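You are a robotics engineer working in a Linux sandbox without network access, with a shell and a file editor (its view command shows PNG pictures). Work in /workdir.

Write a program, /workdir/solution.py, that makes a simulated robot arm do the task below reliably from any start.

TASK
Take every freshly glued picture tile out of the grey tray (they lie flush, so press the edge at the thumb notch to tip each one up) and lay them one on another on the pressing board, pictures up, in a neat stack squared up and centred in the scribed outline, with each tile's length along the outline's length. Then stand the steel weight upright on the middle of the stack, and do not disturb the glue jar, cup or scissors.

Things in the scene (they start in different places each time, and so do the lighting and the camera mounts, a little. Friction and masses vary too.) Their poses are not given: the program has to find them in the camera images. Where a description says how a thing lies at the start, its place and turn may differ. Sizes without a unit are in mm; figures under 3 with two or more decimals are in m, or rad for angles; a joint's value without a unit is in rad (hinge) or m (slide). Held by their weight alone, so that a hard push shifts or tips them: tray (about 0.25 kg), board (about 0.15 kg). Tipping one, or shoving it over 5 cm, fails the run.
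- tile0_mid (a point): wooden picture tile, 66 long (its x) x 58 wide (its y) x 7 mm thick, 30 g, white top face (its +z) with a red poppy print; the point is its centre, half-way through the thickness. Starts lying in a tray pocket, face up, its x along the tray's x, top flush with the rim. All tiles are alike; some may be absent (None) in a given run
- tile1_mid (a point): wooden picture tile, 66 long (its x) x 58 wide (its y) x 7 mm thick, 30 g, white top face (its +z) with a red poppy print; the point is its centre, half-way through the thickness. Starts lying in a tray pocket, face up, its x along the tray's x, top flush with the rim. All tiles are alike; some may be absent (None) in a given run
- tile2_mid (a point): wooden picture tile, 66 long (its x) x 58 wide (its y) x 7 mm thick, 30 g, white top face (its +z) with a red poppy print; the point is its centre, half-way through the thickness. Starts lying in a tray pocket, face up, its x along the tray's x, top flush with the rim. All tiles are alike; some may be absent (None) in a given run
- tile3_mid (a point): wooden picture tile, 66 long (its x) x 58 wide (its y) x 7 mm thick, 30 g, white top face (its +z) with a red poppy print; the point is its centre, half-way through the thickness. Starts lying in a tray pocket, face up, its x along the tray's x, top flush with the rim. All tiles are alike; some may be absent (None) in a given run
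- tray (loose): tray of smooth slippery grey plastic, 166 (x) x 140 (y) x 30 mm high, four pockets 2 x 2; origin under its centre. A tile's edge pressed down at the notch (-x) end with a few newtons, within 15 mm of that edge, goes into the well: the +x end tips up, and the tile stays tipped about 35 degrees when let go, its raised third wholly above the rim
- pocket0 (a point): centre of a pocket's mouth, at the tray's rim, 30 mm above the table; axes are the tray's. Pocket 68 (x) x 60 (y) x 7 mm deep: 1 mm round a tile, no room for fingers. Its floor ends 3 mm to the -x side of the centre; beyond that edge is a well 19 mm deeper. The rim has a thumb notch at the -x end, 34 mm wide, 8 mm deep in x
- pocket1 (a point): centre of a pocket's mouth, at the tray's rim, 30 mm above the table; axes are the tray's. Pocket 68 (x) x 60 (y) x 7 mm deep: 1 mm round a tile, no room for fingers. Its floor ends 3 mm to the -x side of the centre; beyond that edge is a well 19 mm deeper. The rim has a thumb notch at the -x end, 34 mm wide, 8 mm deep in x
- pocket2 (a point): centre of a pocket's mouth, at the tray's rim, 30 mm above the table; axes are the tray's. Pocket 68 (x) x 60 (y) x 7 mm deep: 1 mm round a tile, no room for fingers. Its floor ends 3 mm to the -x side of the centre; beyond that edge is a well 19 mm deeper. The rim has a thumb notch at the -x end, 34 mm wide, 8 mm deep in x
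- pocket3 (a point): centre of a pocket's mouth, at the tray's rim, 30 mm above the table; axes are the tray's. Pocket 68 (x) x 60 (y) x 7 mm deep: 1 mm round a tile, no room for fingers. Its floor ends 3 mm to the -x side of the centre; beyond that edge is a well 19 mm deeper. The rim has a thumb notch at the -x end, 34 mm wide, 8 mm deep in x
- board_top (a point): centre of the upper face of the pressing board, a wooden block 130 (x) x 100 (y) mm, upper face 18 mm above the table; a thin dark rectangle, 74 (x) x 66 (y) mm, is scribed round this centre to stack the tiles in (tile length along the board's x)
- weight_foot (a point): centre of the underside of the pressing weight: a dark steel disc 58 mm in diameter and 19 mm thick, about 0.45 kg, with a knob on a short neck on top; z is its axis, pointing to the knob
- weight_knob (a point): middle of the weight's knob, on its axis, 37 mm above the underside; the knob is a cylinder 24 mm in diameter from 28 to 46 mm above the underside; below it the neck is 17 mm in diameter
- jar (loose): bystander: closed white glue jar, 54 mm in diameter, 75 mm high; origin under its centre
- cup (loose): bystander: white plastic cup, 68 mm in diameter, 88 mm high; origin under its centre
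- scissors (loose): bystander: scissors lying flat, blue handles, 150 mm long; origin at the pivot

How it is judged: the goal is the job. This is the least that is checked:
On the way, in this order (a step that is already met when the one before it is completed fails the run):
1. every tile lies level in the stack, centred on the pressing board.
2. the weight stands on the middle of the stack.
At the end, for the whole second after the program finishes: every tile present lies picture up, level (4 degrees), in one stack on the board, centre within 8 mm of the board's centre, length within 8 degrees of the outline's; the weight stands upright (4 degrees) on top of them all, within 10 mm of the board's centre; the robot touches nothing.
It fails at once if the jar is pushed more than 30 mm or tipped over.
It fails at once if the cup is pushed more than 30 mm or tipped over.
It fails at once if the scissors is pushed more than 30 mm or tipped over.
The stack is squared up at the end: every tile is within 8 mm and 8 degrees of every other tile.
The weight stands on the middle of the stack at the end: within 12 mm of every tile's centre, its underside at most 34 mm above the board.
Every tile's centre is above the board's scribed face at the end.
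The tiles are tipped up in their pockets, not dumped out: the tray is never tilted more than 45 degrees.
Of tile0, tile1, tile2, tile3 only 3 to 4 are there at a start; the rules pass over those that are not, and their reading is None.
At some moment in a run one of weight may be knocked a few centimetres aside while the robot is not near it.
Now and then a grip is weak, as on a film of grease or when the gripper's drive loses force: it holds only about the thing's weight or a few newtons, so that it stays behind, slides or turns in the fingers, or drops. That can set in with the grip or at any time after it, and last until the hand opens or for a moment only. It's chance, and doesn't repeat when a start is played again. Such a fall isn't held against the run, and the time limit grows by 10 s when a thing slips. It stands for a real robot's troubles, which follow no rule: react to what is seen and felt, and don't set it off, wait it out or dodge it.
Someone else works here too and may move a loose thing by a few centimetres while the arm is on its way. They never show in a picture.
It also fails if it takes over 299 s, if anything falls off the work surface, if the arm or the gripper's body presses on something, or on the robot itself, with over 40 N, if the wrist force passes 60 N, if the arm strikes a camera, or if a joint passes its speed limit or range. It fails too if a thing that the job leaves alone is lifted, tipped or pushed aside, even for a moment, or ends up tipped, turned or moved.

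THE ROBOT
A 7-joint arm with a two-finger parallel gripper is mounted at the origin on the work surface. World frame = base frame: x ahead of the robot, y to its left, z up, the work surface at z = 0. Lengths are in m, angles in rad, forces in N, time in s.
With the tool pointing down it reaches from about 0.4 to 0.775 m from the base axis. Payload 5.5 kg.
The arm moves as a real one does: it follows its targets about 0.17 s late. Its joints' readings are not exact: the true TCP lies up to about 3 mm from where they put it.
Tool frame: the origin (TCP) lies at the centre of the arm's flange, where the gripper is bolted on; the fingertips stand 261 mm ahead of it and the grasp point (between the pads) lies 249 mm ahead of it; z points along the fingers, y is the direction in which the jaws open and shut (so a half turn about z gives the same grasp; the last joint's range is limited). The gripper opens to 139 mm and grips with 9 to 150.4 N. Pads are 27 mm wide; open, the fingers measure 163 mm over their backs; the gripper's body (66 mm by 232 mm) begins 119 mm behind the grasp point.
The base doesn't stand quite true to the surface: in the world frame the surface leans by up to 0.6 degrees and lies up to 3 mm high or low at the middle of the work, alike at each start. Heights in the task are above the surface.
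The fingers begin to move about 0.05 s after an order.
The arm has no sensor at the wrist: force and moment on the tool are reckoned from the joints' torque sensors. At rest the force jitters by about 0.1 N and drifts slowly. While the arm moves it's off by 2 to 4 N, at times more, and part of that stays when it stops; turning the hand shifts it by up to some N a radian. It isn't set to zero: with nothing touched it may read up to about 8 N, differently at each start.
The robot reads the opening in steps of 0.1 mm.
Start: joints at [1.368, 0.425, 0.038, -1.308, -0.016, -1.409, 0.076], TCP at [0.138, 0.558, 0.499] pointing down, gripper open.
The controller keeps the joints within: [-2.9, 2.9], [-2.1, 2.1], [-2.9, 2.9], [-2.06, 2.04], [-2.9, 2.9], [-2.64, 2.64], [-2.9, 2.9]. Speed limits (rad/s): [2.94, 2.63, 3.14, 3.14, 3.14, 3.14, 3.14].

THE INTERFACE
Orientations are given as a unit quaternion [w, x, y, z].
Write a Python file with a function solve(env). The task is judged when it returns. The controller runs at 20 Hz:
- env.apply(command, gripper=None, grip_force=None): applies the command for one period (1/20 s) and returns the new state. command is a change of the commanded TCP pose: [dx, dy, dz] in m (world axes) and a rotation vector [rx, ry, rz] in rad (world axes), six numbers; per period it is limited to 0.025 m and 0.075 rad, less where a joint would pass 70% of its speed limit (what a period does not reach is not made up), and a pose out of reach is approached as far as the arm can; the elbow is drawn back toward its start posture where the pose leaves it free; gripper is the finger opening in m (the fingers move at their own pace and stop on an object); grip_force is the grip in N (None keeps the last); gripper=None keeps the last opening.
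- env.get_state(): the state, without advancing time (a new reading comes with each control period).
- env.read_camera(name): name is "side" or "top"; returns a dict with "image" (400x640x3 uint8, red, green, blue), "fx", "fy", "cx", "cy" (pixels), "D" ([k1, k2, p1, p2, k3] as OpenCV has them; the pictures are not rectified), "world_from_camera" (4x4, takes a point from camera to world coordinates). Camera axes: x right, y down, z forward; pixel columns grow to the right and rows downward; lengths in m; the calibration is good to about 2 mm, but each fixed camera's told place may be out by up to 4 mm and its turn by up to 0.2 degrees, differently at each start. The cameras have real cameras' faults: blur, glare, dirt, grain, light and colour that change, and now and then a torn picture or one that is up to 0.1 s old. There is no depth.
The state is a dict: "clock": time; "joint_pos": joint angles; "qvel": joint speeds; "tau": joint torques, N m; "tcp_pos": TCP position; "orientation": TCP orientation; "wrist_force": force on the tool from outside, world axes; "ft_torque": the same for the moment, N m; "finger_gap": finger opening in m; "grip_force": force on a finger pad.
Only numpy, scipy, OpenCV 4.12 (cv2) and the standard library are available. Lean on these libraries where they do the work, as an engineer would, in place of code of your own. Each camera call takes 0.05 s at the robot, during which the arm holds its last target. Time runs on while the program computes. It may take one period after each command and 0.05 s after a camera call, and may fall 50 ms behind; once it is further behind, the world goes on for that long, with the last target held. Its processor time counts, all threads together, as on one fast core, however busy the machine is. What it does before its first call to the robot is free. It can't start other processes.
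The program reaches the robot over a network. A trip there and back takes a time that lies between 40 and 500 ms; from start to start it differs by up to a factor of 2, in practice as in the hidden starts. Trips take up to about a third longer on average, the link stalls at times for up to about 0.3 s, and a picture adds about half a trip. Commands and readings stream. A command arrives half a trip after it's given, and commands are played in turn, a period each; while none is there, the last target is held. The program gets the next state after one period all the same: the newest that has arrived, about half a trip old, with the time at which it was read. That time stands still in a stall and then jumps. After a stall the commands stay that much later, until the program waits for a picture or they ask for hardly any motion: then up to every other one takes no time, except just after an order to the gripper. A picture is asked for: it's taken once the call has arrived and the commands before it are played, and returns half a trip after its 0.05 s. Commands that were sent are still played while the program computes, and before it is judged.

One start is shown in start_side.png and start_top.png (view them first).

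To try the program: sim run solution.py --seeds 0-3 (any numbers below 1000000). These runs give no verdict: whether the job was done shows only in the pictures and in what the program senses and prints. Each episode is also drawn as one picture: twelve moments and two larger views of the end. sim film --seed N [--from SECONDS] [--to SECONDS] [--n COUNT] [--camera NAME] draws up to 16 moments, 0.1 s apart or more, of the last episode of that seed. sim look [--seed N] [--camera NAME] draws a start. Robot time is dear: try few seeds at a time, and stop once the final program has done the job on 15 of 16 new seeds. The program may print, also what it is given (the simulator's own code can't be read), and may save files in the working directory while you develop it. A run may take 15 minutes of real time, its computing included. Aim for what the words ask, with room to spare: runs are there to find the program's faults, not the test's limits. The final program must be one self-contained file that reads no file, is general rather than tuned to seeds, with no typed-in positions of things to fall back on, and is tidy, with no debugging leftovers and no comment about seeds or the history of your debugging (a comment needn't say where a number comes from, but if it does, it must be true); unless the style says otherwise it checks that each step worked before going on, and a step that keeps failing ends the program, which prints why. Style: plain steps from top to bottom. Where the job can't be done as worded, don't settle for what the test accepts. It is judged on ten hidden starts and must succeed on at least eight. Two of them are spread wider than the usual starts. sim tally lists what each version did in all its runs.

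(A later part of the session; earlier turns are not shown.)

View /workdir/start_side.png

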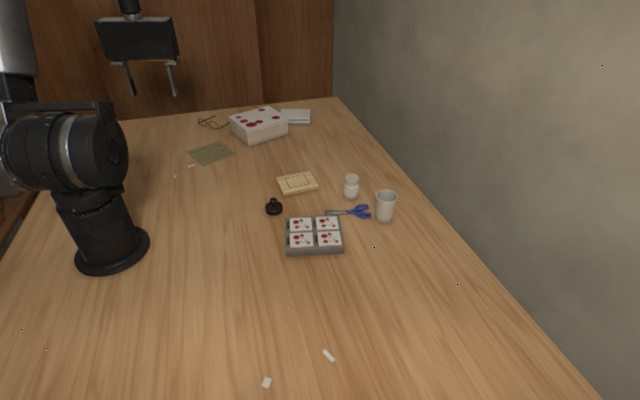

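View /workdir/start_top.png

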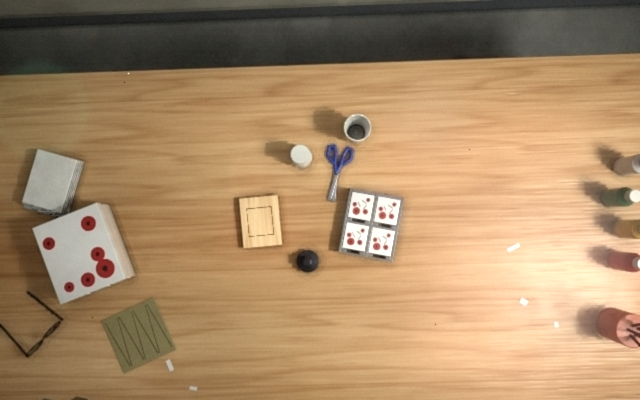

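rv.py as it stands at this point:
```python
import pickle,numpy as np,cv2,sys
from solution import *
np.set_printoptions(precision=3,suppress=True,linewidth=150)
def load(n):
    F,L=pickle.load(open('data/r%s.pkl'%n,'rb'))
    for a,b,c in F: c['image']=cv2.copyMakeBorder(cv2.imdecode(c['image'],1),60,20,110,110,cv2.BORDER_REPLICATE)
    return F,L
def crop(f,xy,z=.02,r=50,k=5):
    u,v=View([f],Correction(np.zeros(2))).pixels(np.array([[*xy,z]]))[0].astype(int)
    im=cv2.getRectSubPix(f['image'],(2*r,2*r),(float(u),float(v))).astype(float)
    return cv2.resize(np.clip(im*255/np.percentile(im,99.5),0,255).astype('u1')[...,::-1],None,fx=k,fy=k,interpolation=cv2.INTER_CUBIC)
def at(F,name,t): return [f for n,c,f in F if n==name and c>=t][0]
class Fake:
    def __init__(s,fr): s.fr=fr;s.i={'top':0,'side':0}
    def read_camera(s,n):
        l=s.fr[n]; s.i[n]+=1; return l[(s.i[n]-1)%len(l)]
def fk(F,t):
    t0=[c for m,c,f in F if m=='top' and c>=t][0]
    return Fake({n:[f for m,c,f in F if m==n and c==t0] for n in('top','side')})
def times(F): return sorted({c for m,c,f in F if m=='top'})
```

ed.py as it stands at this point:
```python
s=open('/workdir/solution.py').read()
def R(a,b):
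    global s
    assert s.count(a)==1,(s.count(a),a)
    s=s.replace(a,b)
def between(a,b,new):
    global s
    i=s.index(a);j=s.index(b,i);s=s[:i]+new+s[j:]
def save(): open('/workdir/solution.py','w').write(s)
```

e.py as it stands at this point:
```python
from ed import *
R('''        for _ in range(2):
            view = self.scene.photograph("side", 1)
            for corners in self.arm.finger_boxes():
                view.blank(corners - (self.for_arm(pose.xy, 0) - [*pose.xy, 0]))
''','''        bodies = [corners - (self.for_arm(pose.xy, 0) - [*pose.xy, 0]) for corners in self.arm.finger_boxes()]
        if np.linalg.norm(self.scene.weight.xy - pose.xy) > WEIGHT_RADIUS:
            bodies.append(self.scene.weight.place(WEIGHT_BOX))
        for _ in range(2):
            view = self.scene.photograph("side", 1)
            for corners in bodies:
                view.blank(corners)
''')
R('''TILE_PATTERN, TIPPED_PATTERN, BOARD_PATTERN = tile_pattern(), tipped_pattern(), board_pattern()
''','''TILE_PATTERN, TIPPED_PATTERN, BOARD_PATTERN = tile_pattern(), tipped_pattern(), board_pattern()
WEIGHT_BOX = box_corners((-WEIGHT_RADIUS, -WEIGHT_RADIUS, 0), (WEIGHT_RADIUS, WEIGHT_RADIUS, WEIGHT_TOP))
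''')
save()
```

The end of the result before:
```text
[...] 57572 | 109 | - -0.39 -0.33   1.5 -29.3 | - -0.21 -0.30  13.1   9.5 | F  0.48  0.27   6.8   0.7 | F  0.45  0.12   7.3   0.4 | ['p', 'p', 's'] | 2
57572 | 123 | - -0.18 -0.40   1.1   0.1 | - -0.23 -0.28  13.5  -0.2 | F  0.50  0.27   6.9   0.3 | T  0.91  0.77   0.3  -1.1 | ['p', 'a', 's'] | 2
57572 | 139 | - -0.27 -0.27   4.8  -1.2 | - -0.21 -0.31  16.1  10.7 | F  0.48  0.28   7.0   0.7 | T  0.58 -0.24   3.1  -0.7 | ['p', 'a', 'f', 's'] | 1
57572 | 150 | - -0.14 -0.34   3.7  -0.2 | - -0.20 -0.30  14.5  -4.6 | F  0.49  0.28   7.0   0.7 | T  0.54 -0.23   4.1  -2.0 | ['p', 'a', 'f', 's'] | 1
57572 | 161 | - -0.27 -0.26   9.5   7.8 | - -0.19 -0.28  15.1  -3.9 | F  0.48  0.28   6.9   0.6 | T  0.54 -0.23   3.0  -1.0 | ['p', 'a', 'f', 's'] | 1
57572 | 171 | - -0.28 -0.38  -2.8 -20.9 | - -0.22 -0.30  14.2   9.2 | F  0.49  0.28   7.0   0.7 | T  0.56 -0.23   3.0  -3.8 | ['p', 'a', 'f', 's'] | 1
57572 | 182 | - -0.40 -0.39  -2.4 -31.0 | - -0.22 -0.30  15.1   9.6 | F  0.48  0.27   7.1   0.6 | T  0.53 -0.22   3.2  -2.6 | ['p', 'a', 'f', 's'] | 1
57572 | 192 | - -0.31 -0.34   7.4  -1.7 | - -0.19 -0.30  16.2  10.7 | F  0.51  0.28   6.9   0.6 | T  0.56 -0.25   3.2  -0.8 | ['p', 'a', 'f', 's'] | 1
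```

```bash
cd /workdir && cat > tq2.py <<'E'
from rv import *
import sys,glob
P=TIPPED_PATTERN
def con(v,p):
    s=v.sample('colour',p.place(P.points[P.mask]));w=P.values[P.mask]
    return s[w>.8].mean()-s[w<.3].mean()
for f in sorted(glob.glob('data/r*.pkl')):
  n=f[6:-4];F,L=load(n)
  sc=Scene(fk(F,0));sc.survey();T=[];E=[]
  for t in times(F)[1:]:
    sc.env=fk(F,t);sc.look()
    for k in range(4):
        x=sc.tile_in_pocket(k);p=sc.tipped_pose(k)
        if x and x.state=='pocket': continue
        r=[v.match(P,p) for v in sc.views]+[con(v,p) for v in sc.views]
        (T if max(r[:2])>.62 else E).append(r)
  print(n,'tipped min',np.min(T,0),len(T),' empty max',np.max(E,0),len(E))
E
python tq2.py
```

```text
54641 tipped min [0.864 0.869 0.271 0.208] 3  empty max [ 0.038 -0.257  0.001 -0.005] 28
54757 tipped min [-0.56   0.711 -0.054  0.115] 3  empty max [0.302 0.228 0.006 0.024] 28
55777 tipped min [0.882 0.836 0.379 0.187] 6  empty max [ 0.031 -0.154  0.001 -0.002] 32
55963 tipped min [-0.345  0.742 -0.032  0.114] 4  empty max [0.028 0.473 0.    0.049] 33
56374 tipped min [0.86  0.786 0.346 0.121] 5  empty max [-0.173 -0.079 -0.002 -0.002] 33
57220 tipped min [-0.431  0.839 -0.085  0.197] 4  empty max [ 0.324 -0.255  0.002 -0.007] 33
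57572 tipped min [0.911 0.772 0.311 0.072] 3  empty max [ 0.577 -0.218  0.022 -0.005] 27
57658 tipped min [0.878 0.77  0.331 0.127] 4  empty max [-0.22   0.458 -0.003  0.073] 30
58047 tipped min [0.811 0.799 0.329 0.209] 5  empty max [-0.007  0.112 -0.002  0.002] 31
```

```bash
cd /workdir && cat > e.py <<'E'
from ed import *
R('''        if pocket in self.filled and max(view.match(TIPPED_PATTERN, pose) for view in self.views) > 0.5:
            return Tile(pose, "askew")
        return None
''','''        face = pose.place(TIPPED_PATTERN.points[TIPPED_PATTERN.mask])
        coloured = [view for view in self.views if view.sample("colour", face).std() > 0.03]
        if pocket in self.filled and any(view.match(TIPPED_PATTERN, pose) > 0.65 for view in coloured):
            return Tile(pose, "askew")
        return None
''')
save()
E
python e.py; cat > tq3.py <<'E'
from rv import *
import glob
for f in sorted(glob.glob('data/r*.pkl')):
  n=f[6:-4];F,L=load(n)
  sc=Scene(fk(F,0));sc.survey();o=[]
  for t in times(F)[1:]:
    sc.env=fk(F,t);sc.look()
    mem=[k for k in sc.filled if not sc.tile_in_pocket(k)]
    o.append(''.join(s[0] for _,s in sc.tiles)+str(sc.stacked)+('*' if mem else ''))
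  print(n,*o)
E
python tq3.py
```

```text
54641 pap0 ppf0 pps1 aps1 pfs1 ps2 as2 fs2 s3 3
54757 pap0 ppf0 pps1 aps1 pfs1 ps2 as2 fs2 s3 3
55777 appp0 pppf0 ppps1 apps1 apps1 apps1 ppfs1 pps2 aps2 pfs2 ps3 as3 fs3 s4 4
55963 papp0 pppf0 ppps1 apps1 ppfs1 pps2 pas2 pfs2 pfs2 ps3 as3 fs3 s4 4
56374 papp0 pppf0 ppps1 apps1 ppfs1 pps2 pas2 pfs2 ps3 as3 as3 fs3 s4 4
57220 papp0 pppf0 ppps1 apps1 ppfs1 pps2 pas2 pfs2 pfs2 ps3 as3 fs3 s4 4
57572 papp0 pppf0 ppps1 apps1 ppfs1 pps2 pas2 pfs2 pfs2 pfs2 pfs2 pfs2 pfs2
57658 appp0 pppf0 ppps1 apps1 ppfs1 pps2 aps2 pfs2 ps3 as3 fs3 s4 4
58047 papp0 papp0 pppf0 pppf0 ppps1 apps1 ppfs1 pps2 pas2 pfs2 ps3 as3 fs3 s4 4
```

```bash
cd /workdir && diff v16.py solution.py; awk 'length>110' solution.py; python - <<'E'
import ast,re
s=open('/workdir/solution.py').read()
names=set(re.findall(r'\b[A-Za-z_]\w+\b',s))
t=ast.parse(s)
defs={n.name for n in ast.walk(t) if isinstance(n,(ast.FunctionDef,ast.ClassDef))}|{n.id for n in ast.walk(t) if isinstance(n,ast.Name) and isinstance(n.ctx,ast.Store)}
print([d for d in defs if len(re.findall(r'\b'+d+r'\b',s))<2])
E
```

```text
84c84,86
<         """How far points lie outside a rectangle round this pose (negative inside)."""
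---
>         """How far points lie outside a rectangle round this pose, or a circle if `half` is one number."""
>         if np.isscalar(half):
>             return np.linalg.norm(xy - self.xy, axis=-1) - half
169a172
>                        "colour": blur((green + blue) / 2 + 20, 0.7) / blur(red + 20, 0.7),
277,284c280,282
<     """A tipped tile darkens towards the well and has the grey tray round it."""
<     _, points, values, _ = tile_pattern()
<     x, y = points[..., 0], points[..., 1]
<     edge = Pose(0, 0, 0).distance(points[..., :2], TILE)
<     inside = 0.5 - 0.5 * np.tanh(edge / 0.002)
<     face = np.interp(x, [-0.03, 0.015], [0.5, 1]) * (0.2 + 0.8 * values)
<     return Pattern("print", points, inside * face + (1 - inside) * 0.45,
<                    (edge < 0.005) & (x > -0.024) & (y < 0.024))
---
>     """A tipped tile's face can be as dim as the tray, so its print is told by colour."""
>     _, points, values, mask = tile_pattern()
>     return Pattern("colour", points, values, mask & (points[..., 0] > -0.024) & (points[..., 1] < 0.022))
308a307
> WEIGHT_BOX = box_corners((-WEIGHT_RADIUS, -WEIGHT_RADIUS, 0), (WEIGHT_RADIUS, WEIGHT_RADIUS, WEIGHT_TOP))
320a320
>         self.filled = []        # the pockets that held a tile at the last look
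387,389c387,393
<     def tile_in_pocket(self, xy):
<         """The tile that lies flush or stands tipped in the pocket at xy, if any."""
<         flush = Pose(*xy, TRAY_TOP, self.tray.yaw)
---
>     def tipped_pose(self, pocket):
>         return Pose(*self.tray.place(np.append(POCKETS[pocket], 0) + [TIPPED_SHIFT, 0, -0.001]),
>                     self.tray.yaw, TIPPED_PITCH)
> 
>     def tile_in_pocket(self, pocket):
>         """The tile that is seen lying flush or standing tipped in a pocket, if any."""
>         flush = Pose(*self.tray.place(np.append(POCKETS[pocket], 0)), self.tray.yaw)
392c396
<         if np.linalg.norm(pose.xy - xy) < 0.006 and (max(top, side) > 0.9 or top + side > 1.4):
---
>         if np.linalg.norm(pose.xy - flush.xy) < 0.006 and (max(top, side) > 0.9 or top + side > 1.4):
394,397c398,401
<         tipped = Pose(*flush.place(np.array([TIPPED_SHIFT, 0, -0.001])), flush.yaw, TIPPED_PITCH)
<         pose = fit(dict.fromkeys(self.views, TIPPED_PATTERN), tipped, "x y")
<         top, side = (view.match(TIPPED_PATTERN, pose) for view in self.views)
<         if np.linalg.norm(pose.xy - tipped.xy) < 0.006 and (top > 0.78 or side > 0.66):
---
>         pose = self.tipped_pose(pocket)
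>         face = pose.place(TIPPED_PATTERN.points[TIPPED_PATTERN.mask])
>         coloured = [view for view in self.views if view.sample("colour", face).std() > 0.03]
>         if pocket in self.filled and any(view.match(TIPPED_PATTERN, pose) > 0.65 for view in coloured):
424,425c428,429
<         pockets = self.tray.xy + turned(POCKETS, self.tray.yaw)
<         tiles = list(filter(None, map(self.tile_in_pocket, pockets)))
---
>         in_pockets = {pocket: tile for pocket in range(len(POCKETS)) if (tile := self.tile_in_pocket(pocket))}
>         tiles = list(in_pockets.values())
437a442,447
>         strays = [pose for pose in on_board if np.linalg.norm(pose.xy - self.board.xy) > 0.008]
>         if len(tiles) == len(in_pockets) and not strays:        # none has come out, so none has gone
>             for pocket in set(self.filled) - set(in_pockets):
>                 in_pockets[pocket] = Tile(self.tipped_pose(pocket), "askew")
>             tiles = list(in_pockets.values())
>         self.filled = list(in_pockets)
508c518,519
<             things.append((self.weight._replace(z=self.weight.z + WEIGHT_TOP), np.full(2, WEIGHT_RADIUS)))
---
>             for radius, _, top in WEIGHT_PARTS:
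>                 things.append((self.weight._replace(z=self.weight.z + top), radius))
521c532
<         things.append((self.weight, np.full(2, 0.05)))      # it may get knocked aside
---
>         things.append((self.weight, 0.055))     # it may get knocked aside
670a682
>         self.alarm = None                       # the thing that seemed moved at the last approach
716a729,731
>         bodies = [corners - (self.for_arm(pose.xy, 0) - [*pose.xy, 0]) for corners in self.arm.finger_boxes()]
>         if np.linalg.norm(self.scene.weight.xy - pose.xy) > WEIGHT_RADIUS:
>             bodies.append(self.scene.weight.place(WEIGHT_BOX))
719,720c734,735
<             for corners in self.arm.finger_boxes():
<                 view.blank(corners - (self.for_arm(pose.xy, 0) - [*pose.xy, 0]))
---
>             for corners in bodies:
>                 view.blank(corners)
732c747,750
<         if self.glance(thing, half) is not thing:
---
>         false_alarm = self.alarm and np.linalg.norm(self.alarm.xy - thing.xy) < 0.003
>         self.alarm = None
>         if not false_alarm and self.glance(thing, half) is not thing:
>             self.alarm = thing
751c769
<         height = max(self.scene.height_near(path, 0.06, not self.arm.holds_weight), 0.015) + clearance + hang
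---
>         height = max(self.scene.height_near(path, 0.08, not self.arm.holds_weight), 0.015) + clearance + hang
809c827
<                 merit = min(depth, 0.018) - 0.1 * abs(shift) - 0.05 * abs(across[2]) - 0.001 * quarter
---
>                 merit = min(depth, 0.018) - 0.1 * abs(shift) - 0.05 * abs(across[2]) - 0.002 * quarter
869,870c887,888
<         fingers = foot.xy + turned(grid((PAD_WIDTH / 2, opening / 2 + FINGER_THICK), 0.005)[..., :2], yaw)
<         hang = max(0.024, scene.height_near(fingers, 0.005, weight=False) - foot.z + 0.004)
---
>         fingers = foot.xy + turned(grid((PAD_WIDTH / 2, opening / 2 + FINGER_THICK))[..., :2], yaw)
>         hang = np.clip(scene.height_near(fingers, 0.002, weight=False) - foot.z + 0.004, 0.024, 0.034)
['solve']
```

```bash
cd /workdir && cp solution.py v20.py; for r in 6000-6003 6004-6007; do sim run solution.py --seeds $r 2>&1 | tee -a val2.log | grep -vE "s: (tip up|lay a|stack a)|printed:|drawn"; done
```

```text
seed 6000: ran (208.58 s, 13.97 s of it while the program computed)
  peaks (forces smoothed over 0.04 s; joint_speed as a share of its limit): {'wrist_N': 32.55, 'joint_speed': 0.42}; upsets: ['weight knocked at 25.9 s', 'board was moved 20 mm at 34.7 s']
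    188.3 s: stand the weight on the stack
    Done: 4 tiles are stacked under the weight.
seed 6001: ran (255.87 s, 16.22 s of it while the program computed)
  peaks (forces smoothed over 0.04 s; joint_speed as a share of its limit): {'wrist_N': 36.96, 'joint_speed': 0.57}; upsets: ['weight knocked at 38.6 s']
             it slipped out of the fingers
    235.4 s: stand the weight on the stack
    Done: 4 tiles are stacked under the weight.
seed 6002: ran (153.42 s, 12.11 s of it while the program computed)
  peaks (forces smoothed over 0.04 s; joint_speed as a share of its limit): {'wrist_N': 29.41, 'joint_speed': 0.4}; upsets: ['weight knocked at 34.0 s', 'board was moved 30 mm at 45.3 s']
    137.2 s: stand the weight on the stack
    Done: 3 tiles are stacked under the weight.
seed 6003: ran (182.61 s, 11.6 s of it while the program computed)
  peaks (forces smoothed over 0.04 s; joint_speed as a share of its limit): {'wrist_N': 35.66, 'joint_speed': 0.43}
    161.9 s: stand the weight on the stack
    Done: 3 tiles are stacked under the weight.
4 run
seed 6004: ran (205.97 s, 14.44 s of it while the program computed)
  peaks (forces smoothed over 0.04 s; joint_speed as a share of its limit): {'wrist_N': 30.58, 'joint_speed': 0.4}; upsets: ['weight knocked at 56.6 s']
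    187.6 s: stand the weight on the stack
    Done: 4 tiles are stacked under the weight.
seed 6005: ran (155.7 s, 11.55 s of it while the program computed)
  peaks (forces smoothed over 0.04 s; joint_speed as a share of its limit): {'wrist_N': 21.13, 'joint_speed': 0.39}; upsets: ['board was moved 30 mm at 32.0 s', 'weight knocked at 51.8 s']
    137.8 s: stand the weight on the stack
    Done: 3 tiles are stacked under the weight.
seed 6006: ran (215.21 s, 14.11 s of it while the program computed)
  peaks (forces smoothed over 0.04 s; joint_speed as a share of its limit): {'wrist_N': 37.97, 'joint_speed': 0.4}
    195.7 s: stand the weight on the stack
    Done: 4 tiles are stacked under the weight.
seed 6007: ran (166.84 s, 11.75 s of it while the program computed)
  peaks (forces smoothed over 0.04 s; joint_speed as a share of its limit): {'wrist_N': 35.65, 'joint_speed': 0.49}; upsets: ['weight knocked at 42.8 s']
    146.9 s: stand the weight on the stack
    Done: 3 tiles are stacked under the weight.
4 run
```

```bash
cd /workdir && for r in 6008-6011 6012-6015; do sim run solution.py --seeds $r 2>&1 | tee -a val2.log | grep -vE "s: (tip up|lay a|stack a)|printed:|drawn"; done
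```

```text
seed 6008: ran (219.5 s, 14.47 s of it while the program computed)
  peaks (forces smoothed over 0.04 s; joint_speed as a share of its limit): {'wrist_N': 36.66, 'joint_speed': 0.37}; upsets: ['weight knocked at 7.0 s']
    199.4 s: stand the weight on the stack
    Done: 4 tiles are stacked under the weight.
seed 6009: ran (177.49 s, 11.49 s of it while the program computed)
  peaks (forces smoothed over 0.04 s; joint_speed as a share of its limit): {'wrist_N': 34.11, 'joint_speed': 0.53}; upsets: ['weight knocked at 47.2 s']
    158.3 s: stand the weight on the stack
    Done: 3 tiles are stacked under the weight.
seed 6010: ran (171.22 s, 11.66 s of it while the program computed)
  peaks (forces smoothed over 0.04 s; joint_speed as a share of its limit): {'wrist_N': 41.03, 'joint_speed': 0.52}; upsets: ['board was moved 23 mm at 15.2 s', 'weight knocked at 32.6 s']
    151.5 s: stand the weight on the stack
    Done: 3 tiles are stacked under the weight.
seed 6011: ran (169.01 s, 11.47 s of it while the program computed)
  peaks (forces smoothed over 0.04 s; joint_speed as a share of its limit): {'wrist_N': 33.3, 'joint_speed': 0.48}; upsets: ['weight knocked at 18.5 s', 'board was moved 17 mm at 33.7 s']
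    148.3 s: stand the weight on the stack
    Done: 3 tiles are stacked under the weight.
4 run
seed 6012: ran (188.08 s, 13.99 s of it while the program computed)
  peaks (forces smoothed over 0.04 s; joint_speed as a share of its limit): {'wrist_N': 34.08, 'joint_speed': 0.39}; upsets: ['weight knocked at 19.0 s']
    170.9 s: stand the weight on the stack
    Done: 4 tiles are stacked under the weight.
seed 6013: ran (251.07 s, 15.52 s of it while the program computed)
  peaks (forces smoothed over 0.04 s; joint_speed as a share of its limit): {'wrist_N': 36.71, 'joint_speed': 0.47}; upsets: ['weight knocked at 17.8 s', 'board was moved 26 mm at 54.0 s']
    229.6 s: stand the weight on the stack
    Done: 4 tiles are stacked under the weight.
seed 6014: ran (175.07 s, 11.23 s of it while the program computed)
  peaks (forces smoothed over 0.04 s; joint_speed as a share of its limit): {'wrist_N': 34.24, 'joint_speed': 0.52}; upsets: ['weight knocked at 29.1 s']
    157.7 s: stand the weight on the stack
             the hand has bumped into something
    Done: 3 tiles are stacked under the weight.
seed 6015: ran (208.19 s, 15.12 s of it while the program computed)
  peaks (forces smoothed over 0.04 s; joint_speed as a share of its limit): {'wrist_N': 35.36, 'joint_speed': 0.4}
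             it slipped out of the fingers
    190.9 s: stand the weight on the stack
    Done: 4 tiles are stacked under the weight.
4 run
```

```bash
cd /workdir && python - <<'E'
import cv2,glob,numpy as np
tops=[];sides=[]
for s in range(6000,6016):
    im=cv2.imread(sorted(glob.glob(f'pics/film_*_{s}.png'))[-1])
    top=im[675:,:600];side=im[675:,600:]
    # locate the dark weight ringed by white tile in the top view
    g=top.astype('f4').min(2)
    y,x=np.mgrid[-20:21,-20:21];r=np.hypot(x,y)
    k=(r>13)*(r<17)/((r>13)*(r<17)).sum()-(r<10)/(r<10).sum()
    sc=cv2.filter2D(g,-1,k.astype('f4'));sc[:190]=sc[350:]=-99;sc[:,:100]=sc[:,500:]=-99
    d=cv2.GaussianBlur(top.astype('f4').max(2),(0,0),5);sc-=d*.5
    v,u=np.unravel_index(sc.argmax(),sc.shape)
    c=cv2.resize(top[v-45:v+45,u-45:u+45],None,fx=4,fy=4,interpolation=cv2.INTER_CUBIC)
    cv2.putText(c,str(s),(4,20),0,.7,(0,255,255),2);tops.append(c)
    c=side[170:400,130:480].copy();c=cv2.resize(c,None,fx=1.4,fy=1.4,interpolation=cv2.INTER_CUBIC);cv2.putText(c,str(s),(4,20),0,.7,(0,255,255),2);sides.append(c)
for n,l in(('m1',tops),('m2',sides)): cv2.imwrite(n+'.png',np.vstack([np.hstack(l[i:i+4]) for i in range(0,16,4)]))
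E
sim tally | tail -8; grep -c "s: stack" val2.log; awk '/^seed .*: ran/{if(s)print s,t,l,k; s=$2;t=l=k=0} /tip up/{t++} /lay a/{l++} /stack a tile/{k++} END{print s,t,l,k}' val2.log; sim film --seed 6014 --from 165 --to 175 --n 12 --camera side
```

View /workdir/m1.png

View /workdir/m2.png

```text
version 16, solution.py: 8 runs, on seeds 2013,3000-3006; peak wrist force 36 N, highest fall 8 mm, largest shift of a thing to be left alone 58 mm
version 17, dev.py: 2 runs, on seeds 3002-3003; peak wrist force 37 N, highest fall 4 mm, largest shift of a thing to be left alone 33 mm
version 18, dev.py: 6 runs, on seeds 133,3002-3003,3007,4000,4007; peak wrist force 36 N, highest fall 7 mm, largest shift of a thing to be left alone 6 mm
version 19, solution.py: 8 runs, on seeds 4000-4007; peak wrist force 37 N, highest fall 5 mm, largest shift of a thing to be left alone 34 mm
version 20, dev.py: 4 runs, on seeds 4000,4007-4009; peak wrist force 33 N, highest fall 4 mm, largest shift of a thing to be left alone 4 mm
version 21, solution.py: 16 runs, on seeds 5000-5015; peak wrist force 39 N, highest fall 37 mm, largest shift of a thing to be left alone 5 mm
version 22, dev.py: 1 runs, on seeds 5010; peak wrist force 27 N, highest fall 4 mm, largest shift of a thing to be left alone 5 mm
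version 23, solution.py as it stands: 16 runs, on seeds 6000-6015; peak wrist force 41 N, highest fall 7 mm, largest shift of a thing to be left alone 7 mm
59
6000: 4 4 4
6001: 4 5 5
6002: 3 3 3
6003: 3 3 3
6004: 4 4 4
6005: 3 3 3
6006: 4 4 4
6007: 3 3 3
6008: 4 4 4
6009: 3 3 3
6010: 3 3 3
6011: 3 3 3
6012: 4 4 4
6013: 4 4 5
6014: 3 3 3
6015: 4 4 5
picture: /workdir/pics/part_2_6014.png
```

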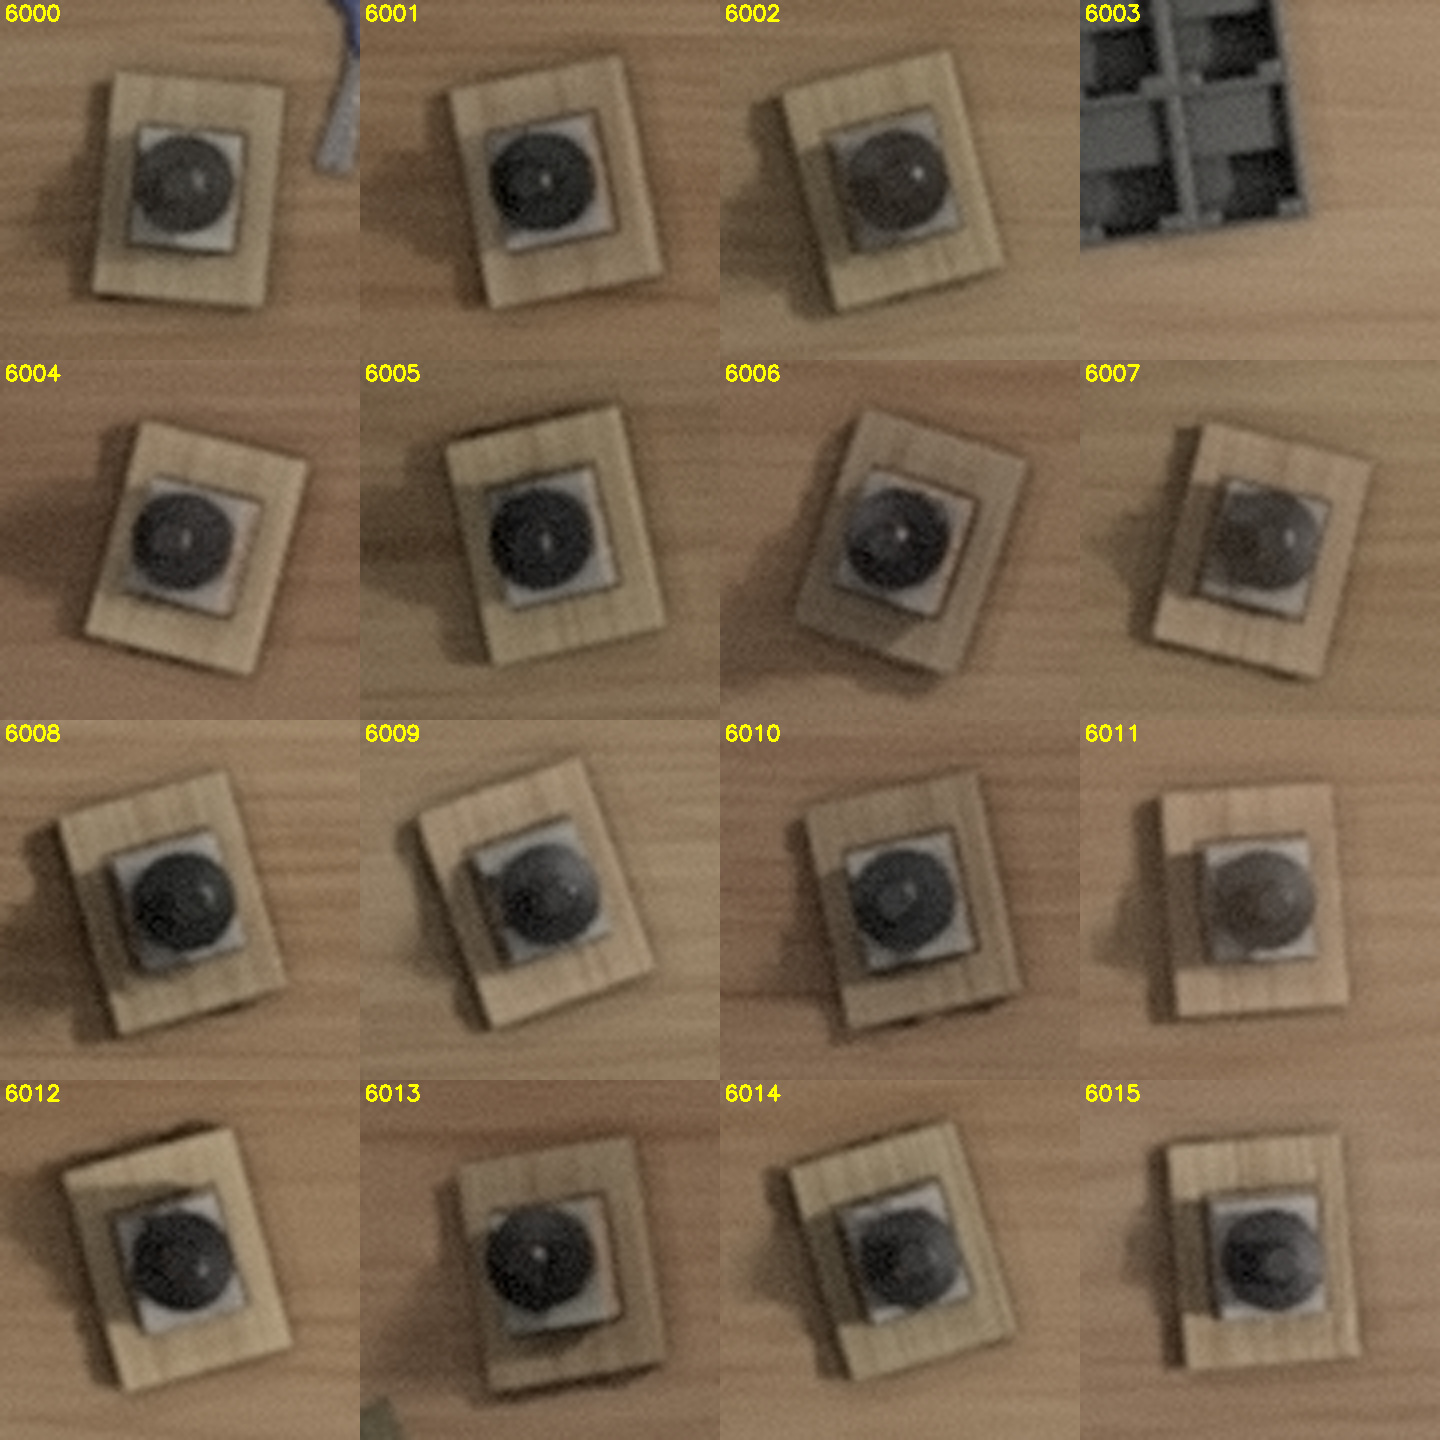

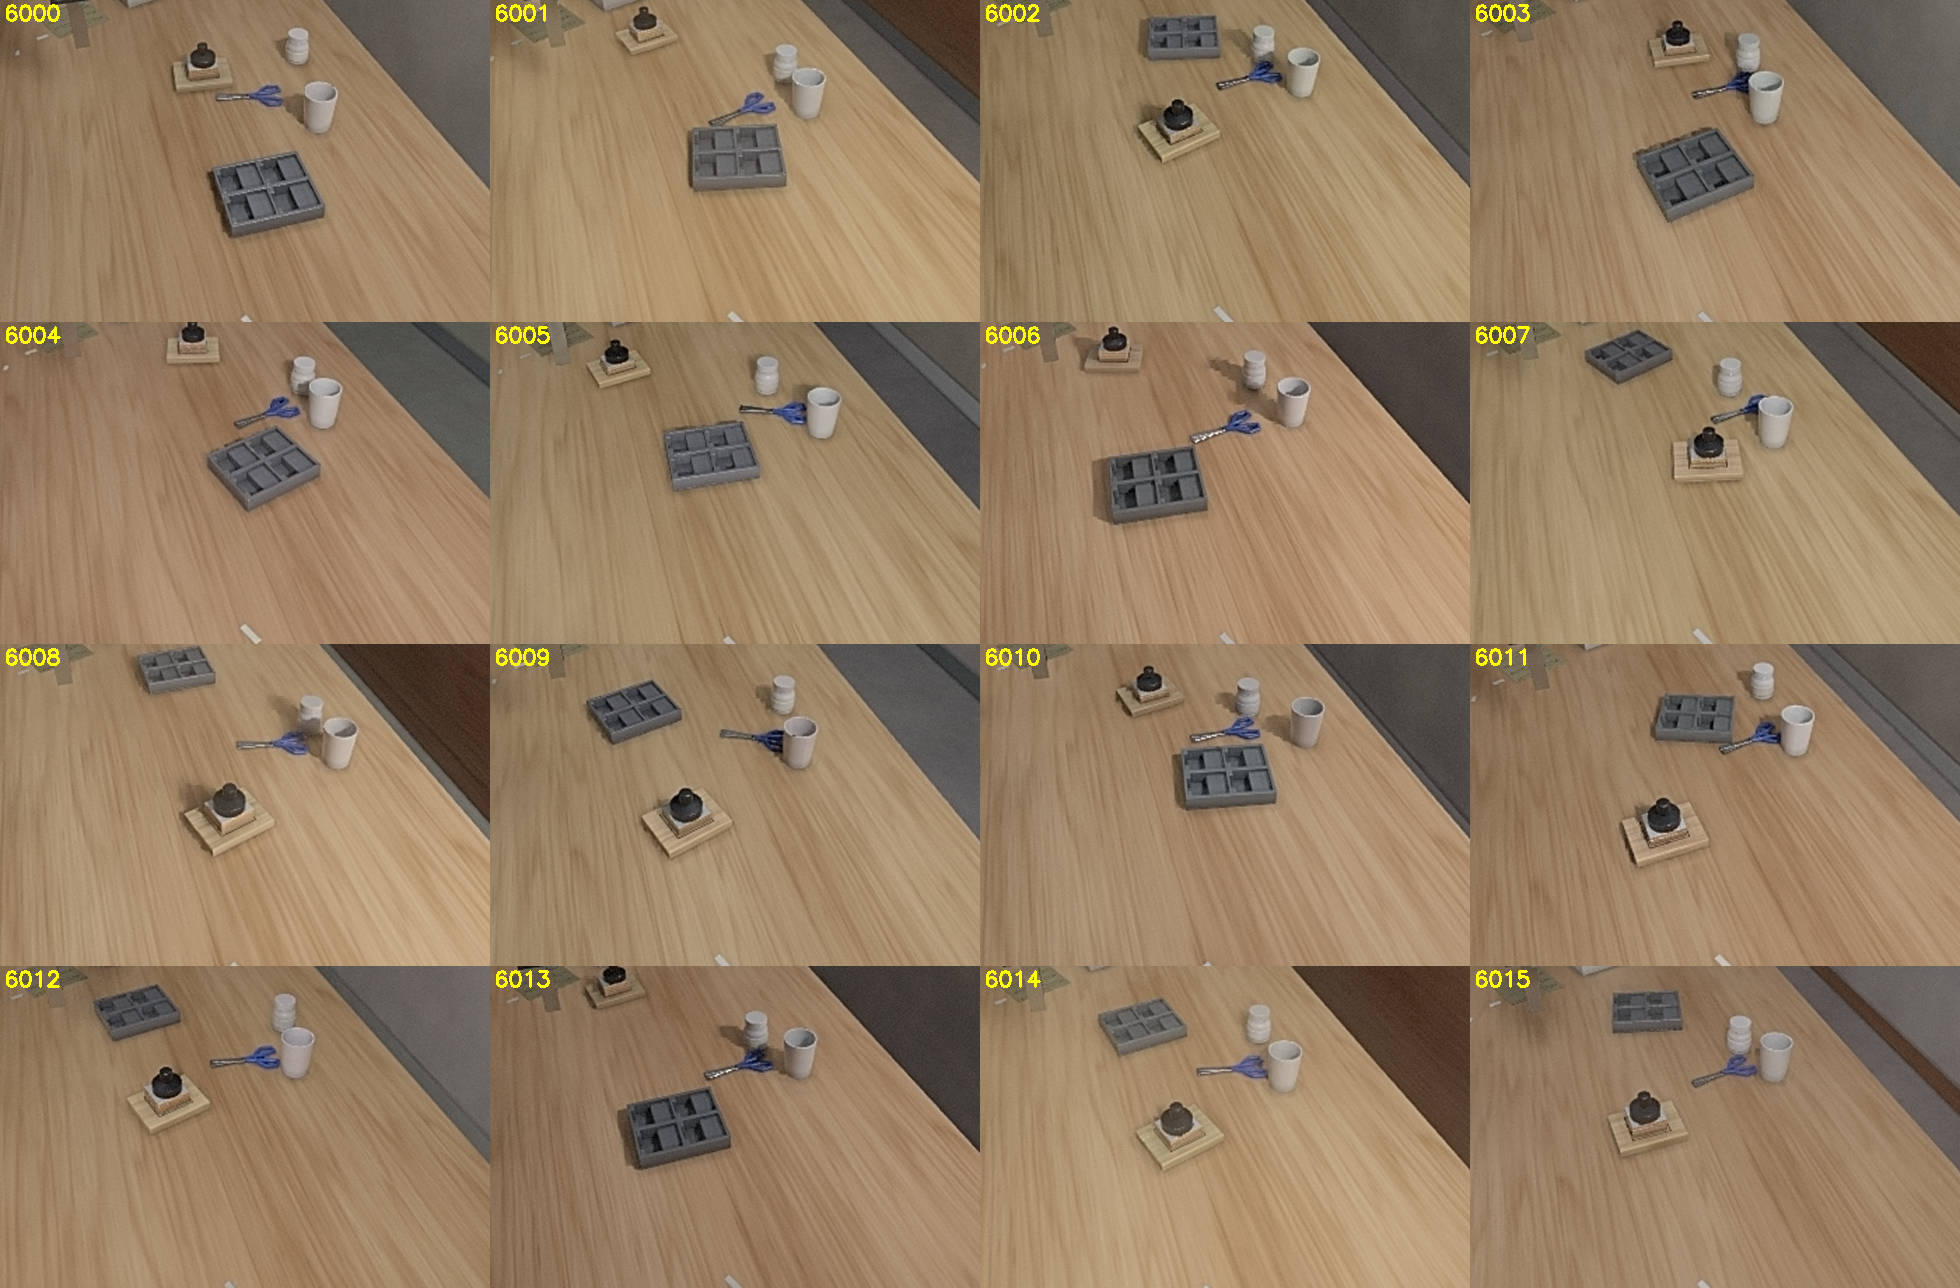

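```bash
cd /workdir && python - <<'E'
import cv2,glob,numpy as np
rows=[]
for s in range(4000,4008):
    im=cv2.imread(sorted(glob.glob(f'pics/film_6[59]_{s}.png'))[-1])
    a=im[60:200,90:220];b=im[450+60:450+200,900+90:900+220]
    c=np.hstack([cv2.resize(x,None,fx=3,fy=3,interpolation=cv2.INTER_CUBIC) for x in(a,b)]);cv2.putText(c,str(s),(4,20),0,.7,(0,255,255),2);rows.append(c)
cv2.imwrite('z.png',np.vstack([np.hstack(rows[i:i+2]) for i in range(0,8,2)]))
E
awk '/^seed 6001: ran/,/^seed 6002: ran/' val2.log; awk '/^seed 6013: ran/,/^seed 6014: ran/' val2.log;  awk '/^seed 6015: ran/,0' val2.log; grep -c "weight knocked" val2.log; grep -o "moved [0-9]* mm" val2.log | sort | uniq -c
```

View /workdir/z.png

```text
seed 6001: ran (255.87 s, 16.22 s of it while the program computed)
  peaks (forces smoothed over 0.04 s; joint_speed as a share of its limit): {'wrist_N': 36.96, 'joint_speed': 0.57}; upsets: ['weight knocked at 38.6 s']
  printed:
      1.9 s: tip up a tile
     24.0 s: lay a tile level
     39.2 s: stack a tile
     63.1 s: tip up a tile
     74.8 s: lay a tile level
     90.1 s: stack a tile
    108.1 s: tip up a tile
    121.0 s: lay a tile level
    138.0 s: stack a tile
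             it slipped out of the fingers
    154.5 s: lay a tile level
    168.6 s: stack a tile
    187.3 s: tip up a tile
    200.2 s: lay a tile level
    216.8 s: stack a tile
    235.4 s: stand the weight on the stack
    Done: 4 tiles are stacked under the weight.
seed 6002: ran (153.42 s, 12.11 s of it while the program computed)
seed 6013: ran (251.07 s, 15.52 s of it while the program computed)
  peaks (forces smoothed over 0.04 s; joint_speed as a share of its limit): {'wrist_N': 36.71, 'joint_speed': 0.47}; upsets: ['weight knocked at 17.8 s', 'board was moved 26 mm at 54.0 s']
  printed:
      1.9 s: tip up a tile
     24.3 s: lay a tile level
     39.2 s: stack a tile
     66.8 s: tip up a tile
     79.7 s: lay a tile level
     95.0 s: stack a tile
    112.3 s: stack a tile
    132.5 s: tip up a tile
    145.5 s: lay a tile level
    162.2 s: stack a tile
    180.6 s: tip up a tile
    194.5 s: lay a tile level
    211.0 s: stack a tile
    229.6 s: stand the weight on the stack
    Done: 4 tiles are stacked under the weight.
seed 6014: ran (175.07 s, 11.23 s of it while the program computed)
seed 6015: ran (208.19 s, 15.12 s of it while the program computed)
  peaks (forces smoothed over 0.04 s; joint_speed as a share of its limit): {'wrist_N': 35.36, 'joint_speed': 0.4}
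  printed:
      1.9 s: tip up a tile
     22.2 s: lay a tile level
     35.4 s: stack a tile
     55.5 s: tip up a tile
     66.5 s: lay a tile level
     79.6 s: stack a tile
     97.5 s: tip up a tile
    108.4 s: lay a tile level
    121.1 s: stack a tile
             it slipped out of the fingers
    131.2 s: stack a tile
    148.9 s: tip up a tile
    160.1 s: lay a tile level
    174.0 s: stack a tile
    190.9 s: stand the weight on the stack
    Done: 4 tiles are stacked under the weight.
seed 6012 drawn, picture: /workdir/pics/film_108_6012.png
seed 6013 drawn, picture: /workdir/pics/film_108_6013.png
seed 6014 drawn, picture: /workdir/pics/film_108_6014.png
seed 6015 drawn, picture: /workdir/pics/film_108_6015.png
4 run
13
      1 moved 17 mm
      1 moved 20 mm
      1 moved 23 mm
      1 moved 26 mm
      2 moved 30 mm
```

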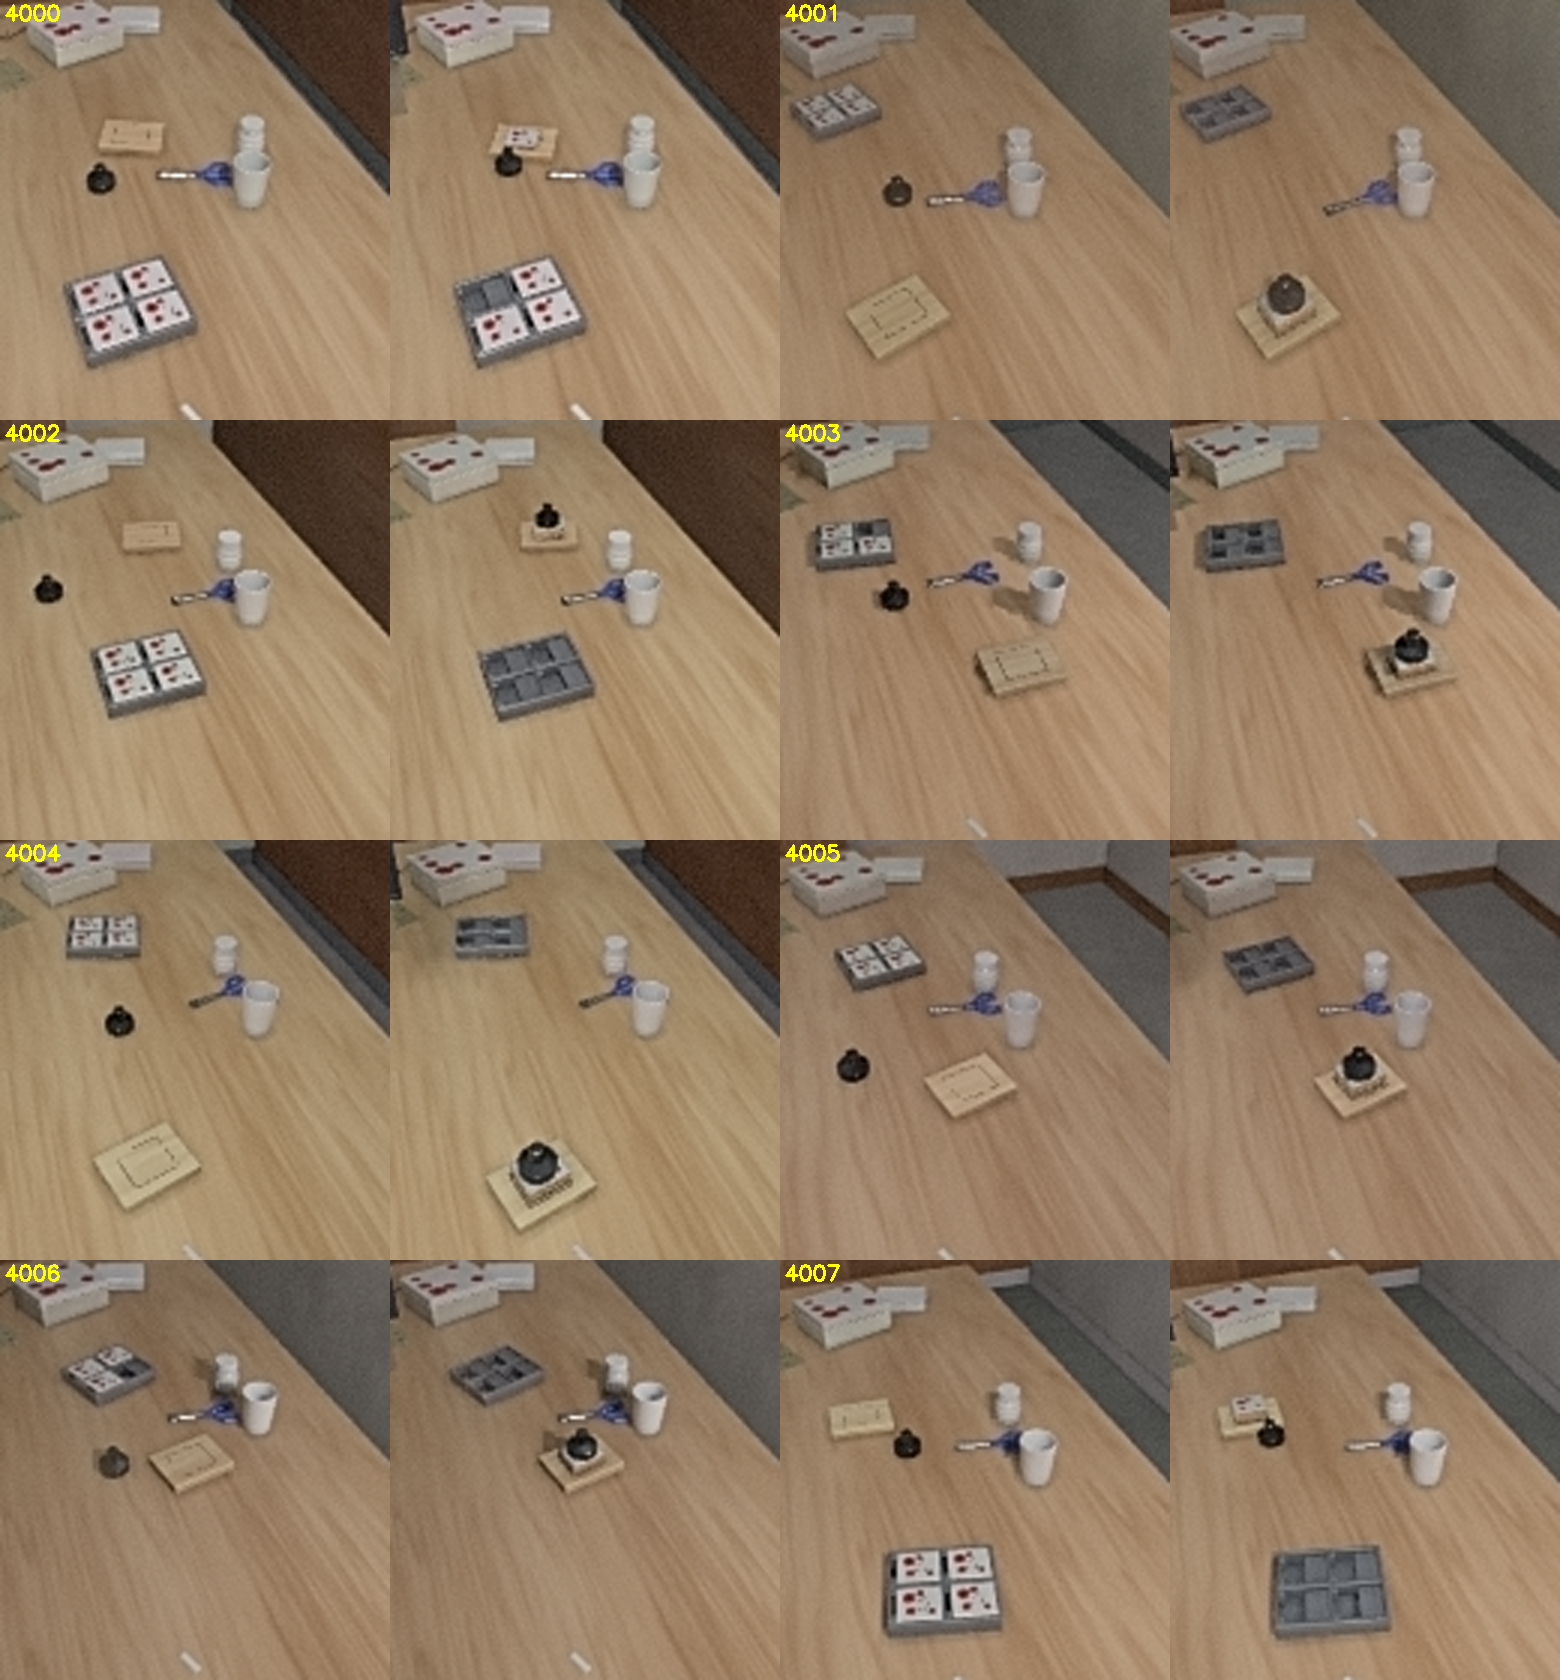

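```bash
cd /workdir && sim film --seed 4001 --from 17.4 --to 18.8 --n 6 --camera top
```

```text
picture: /workdir/pics/part_3_4001.png
```

View /workdir/pics/part_3_4001.png

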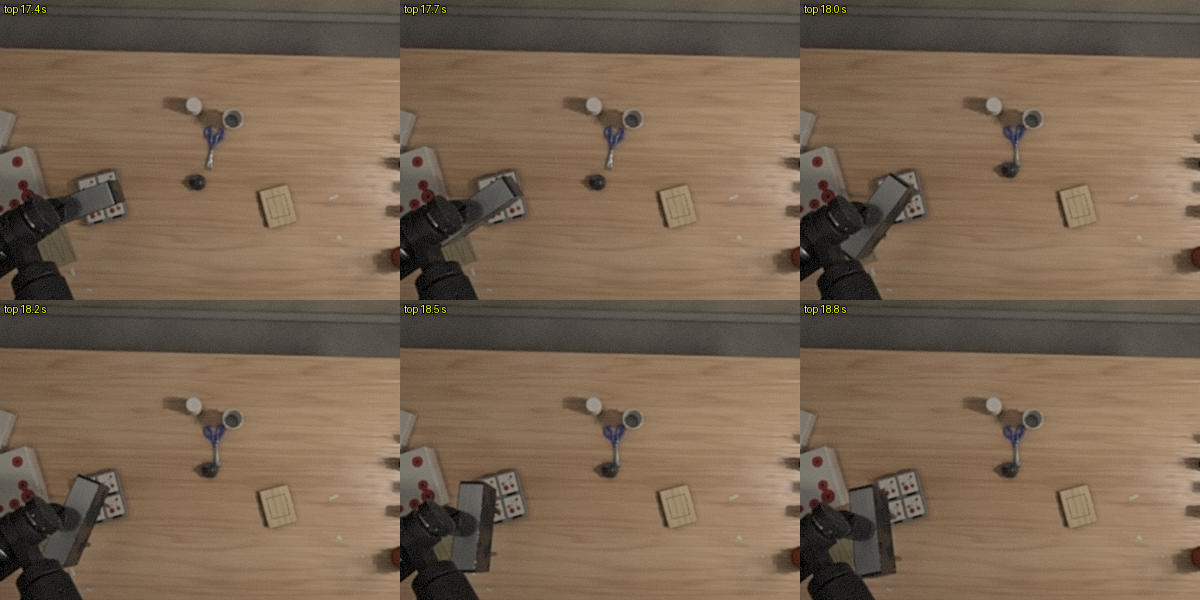

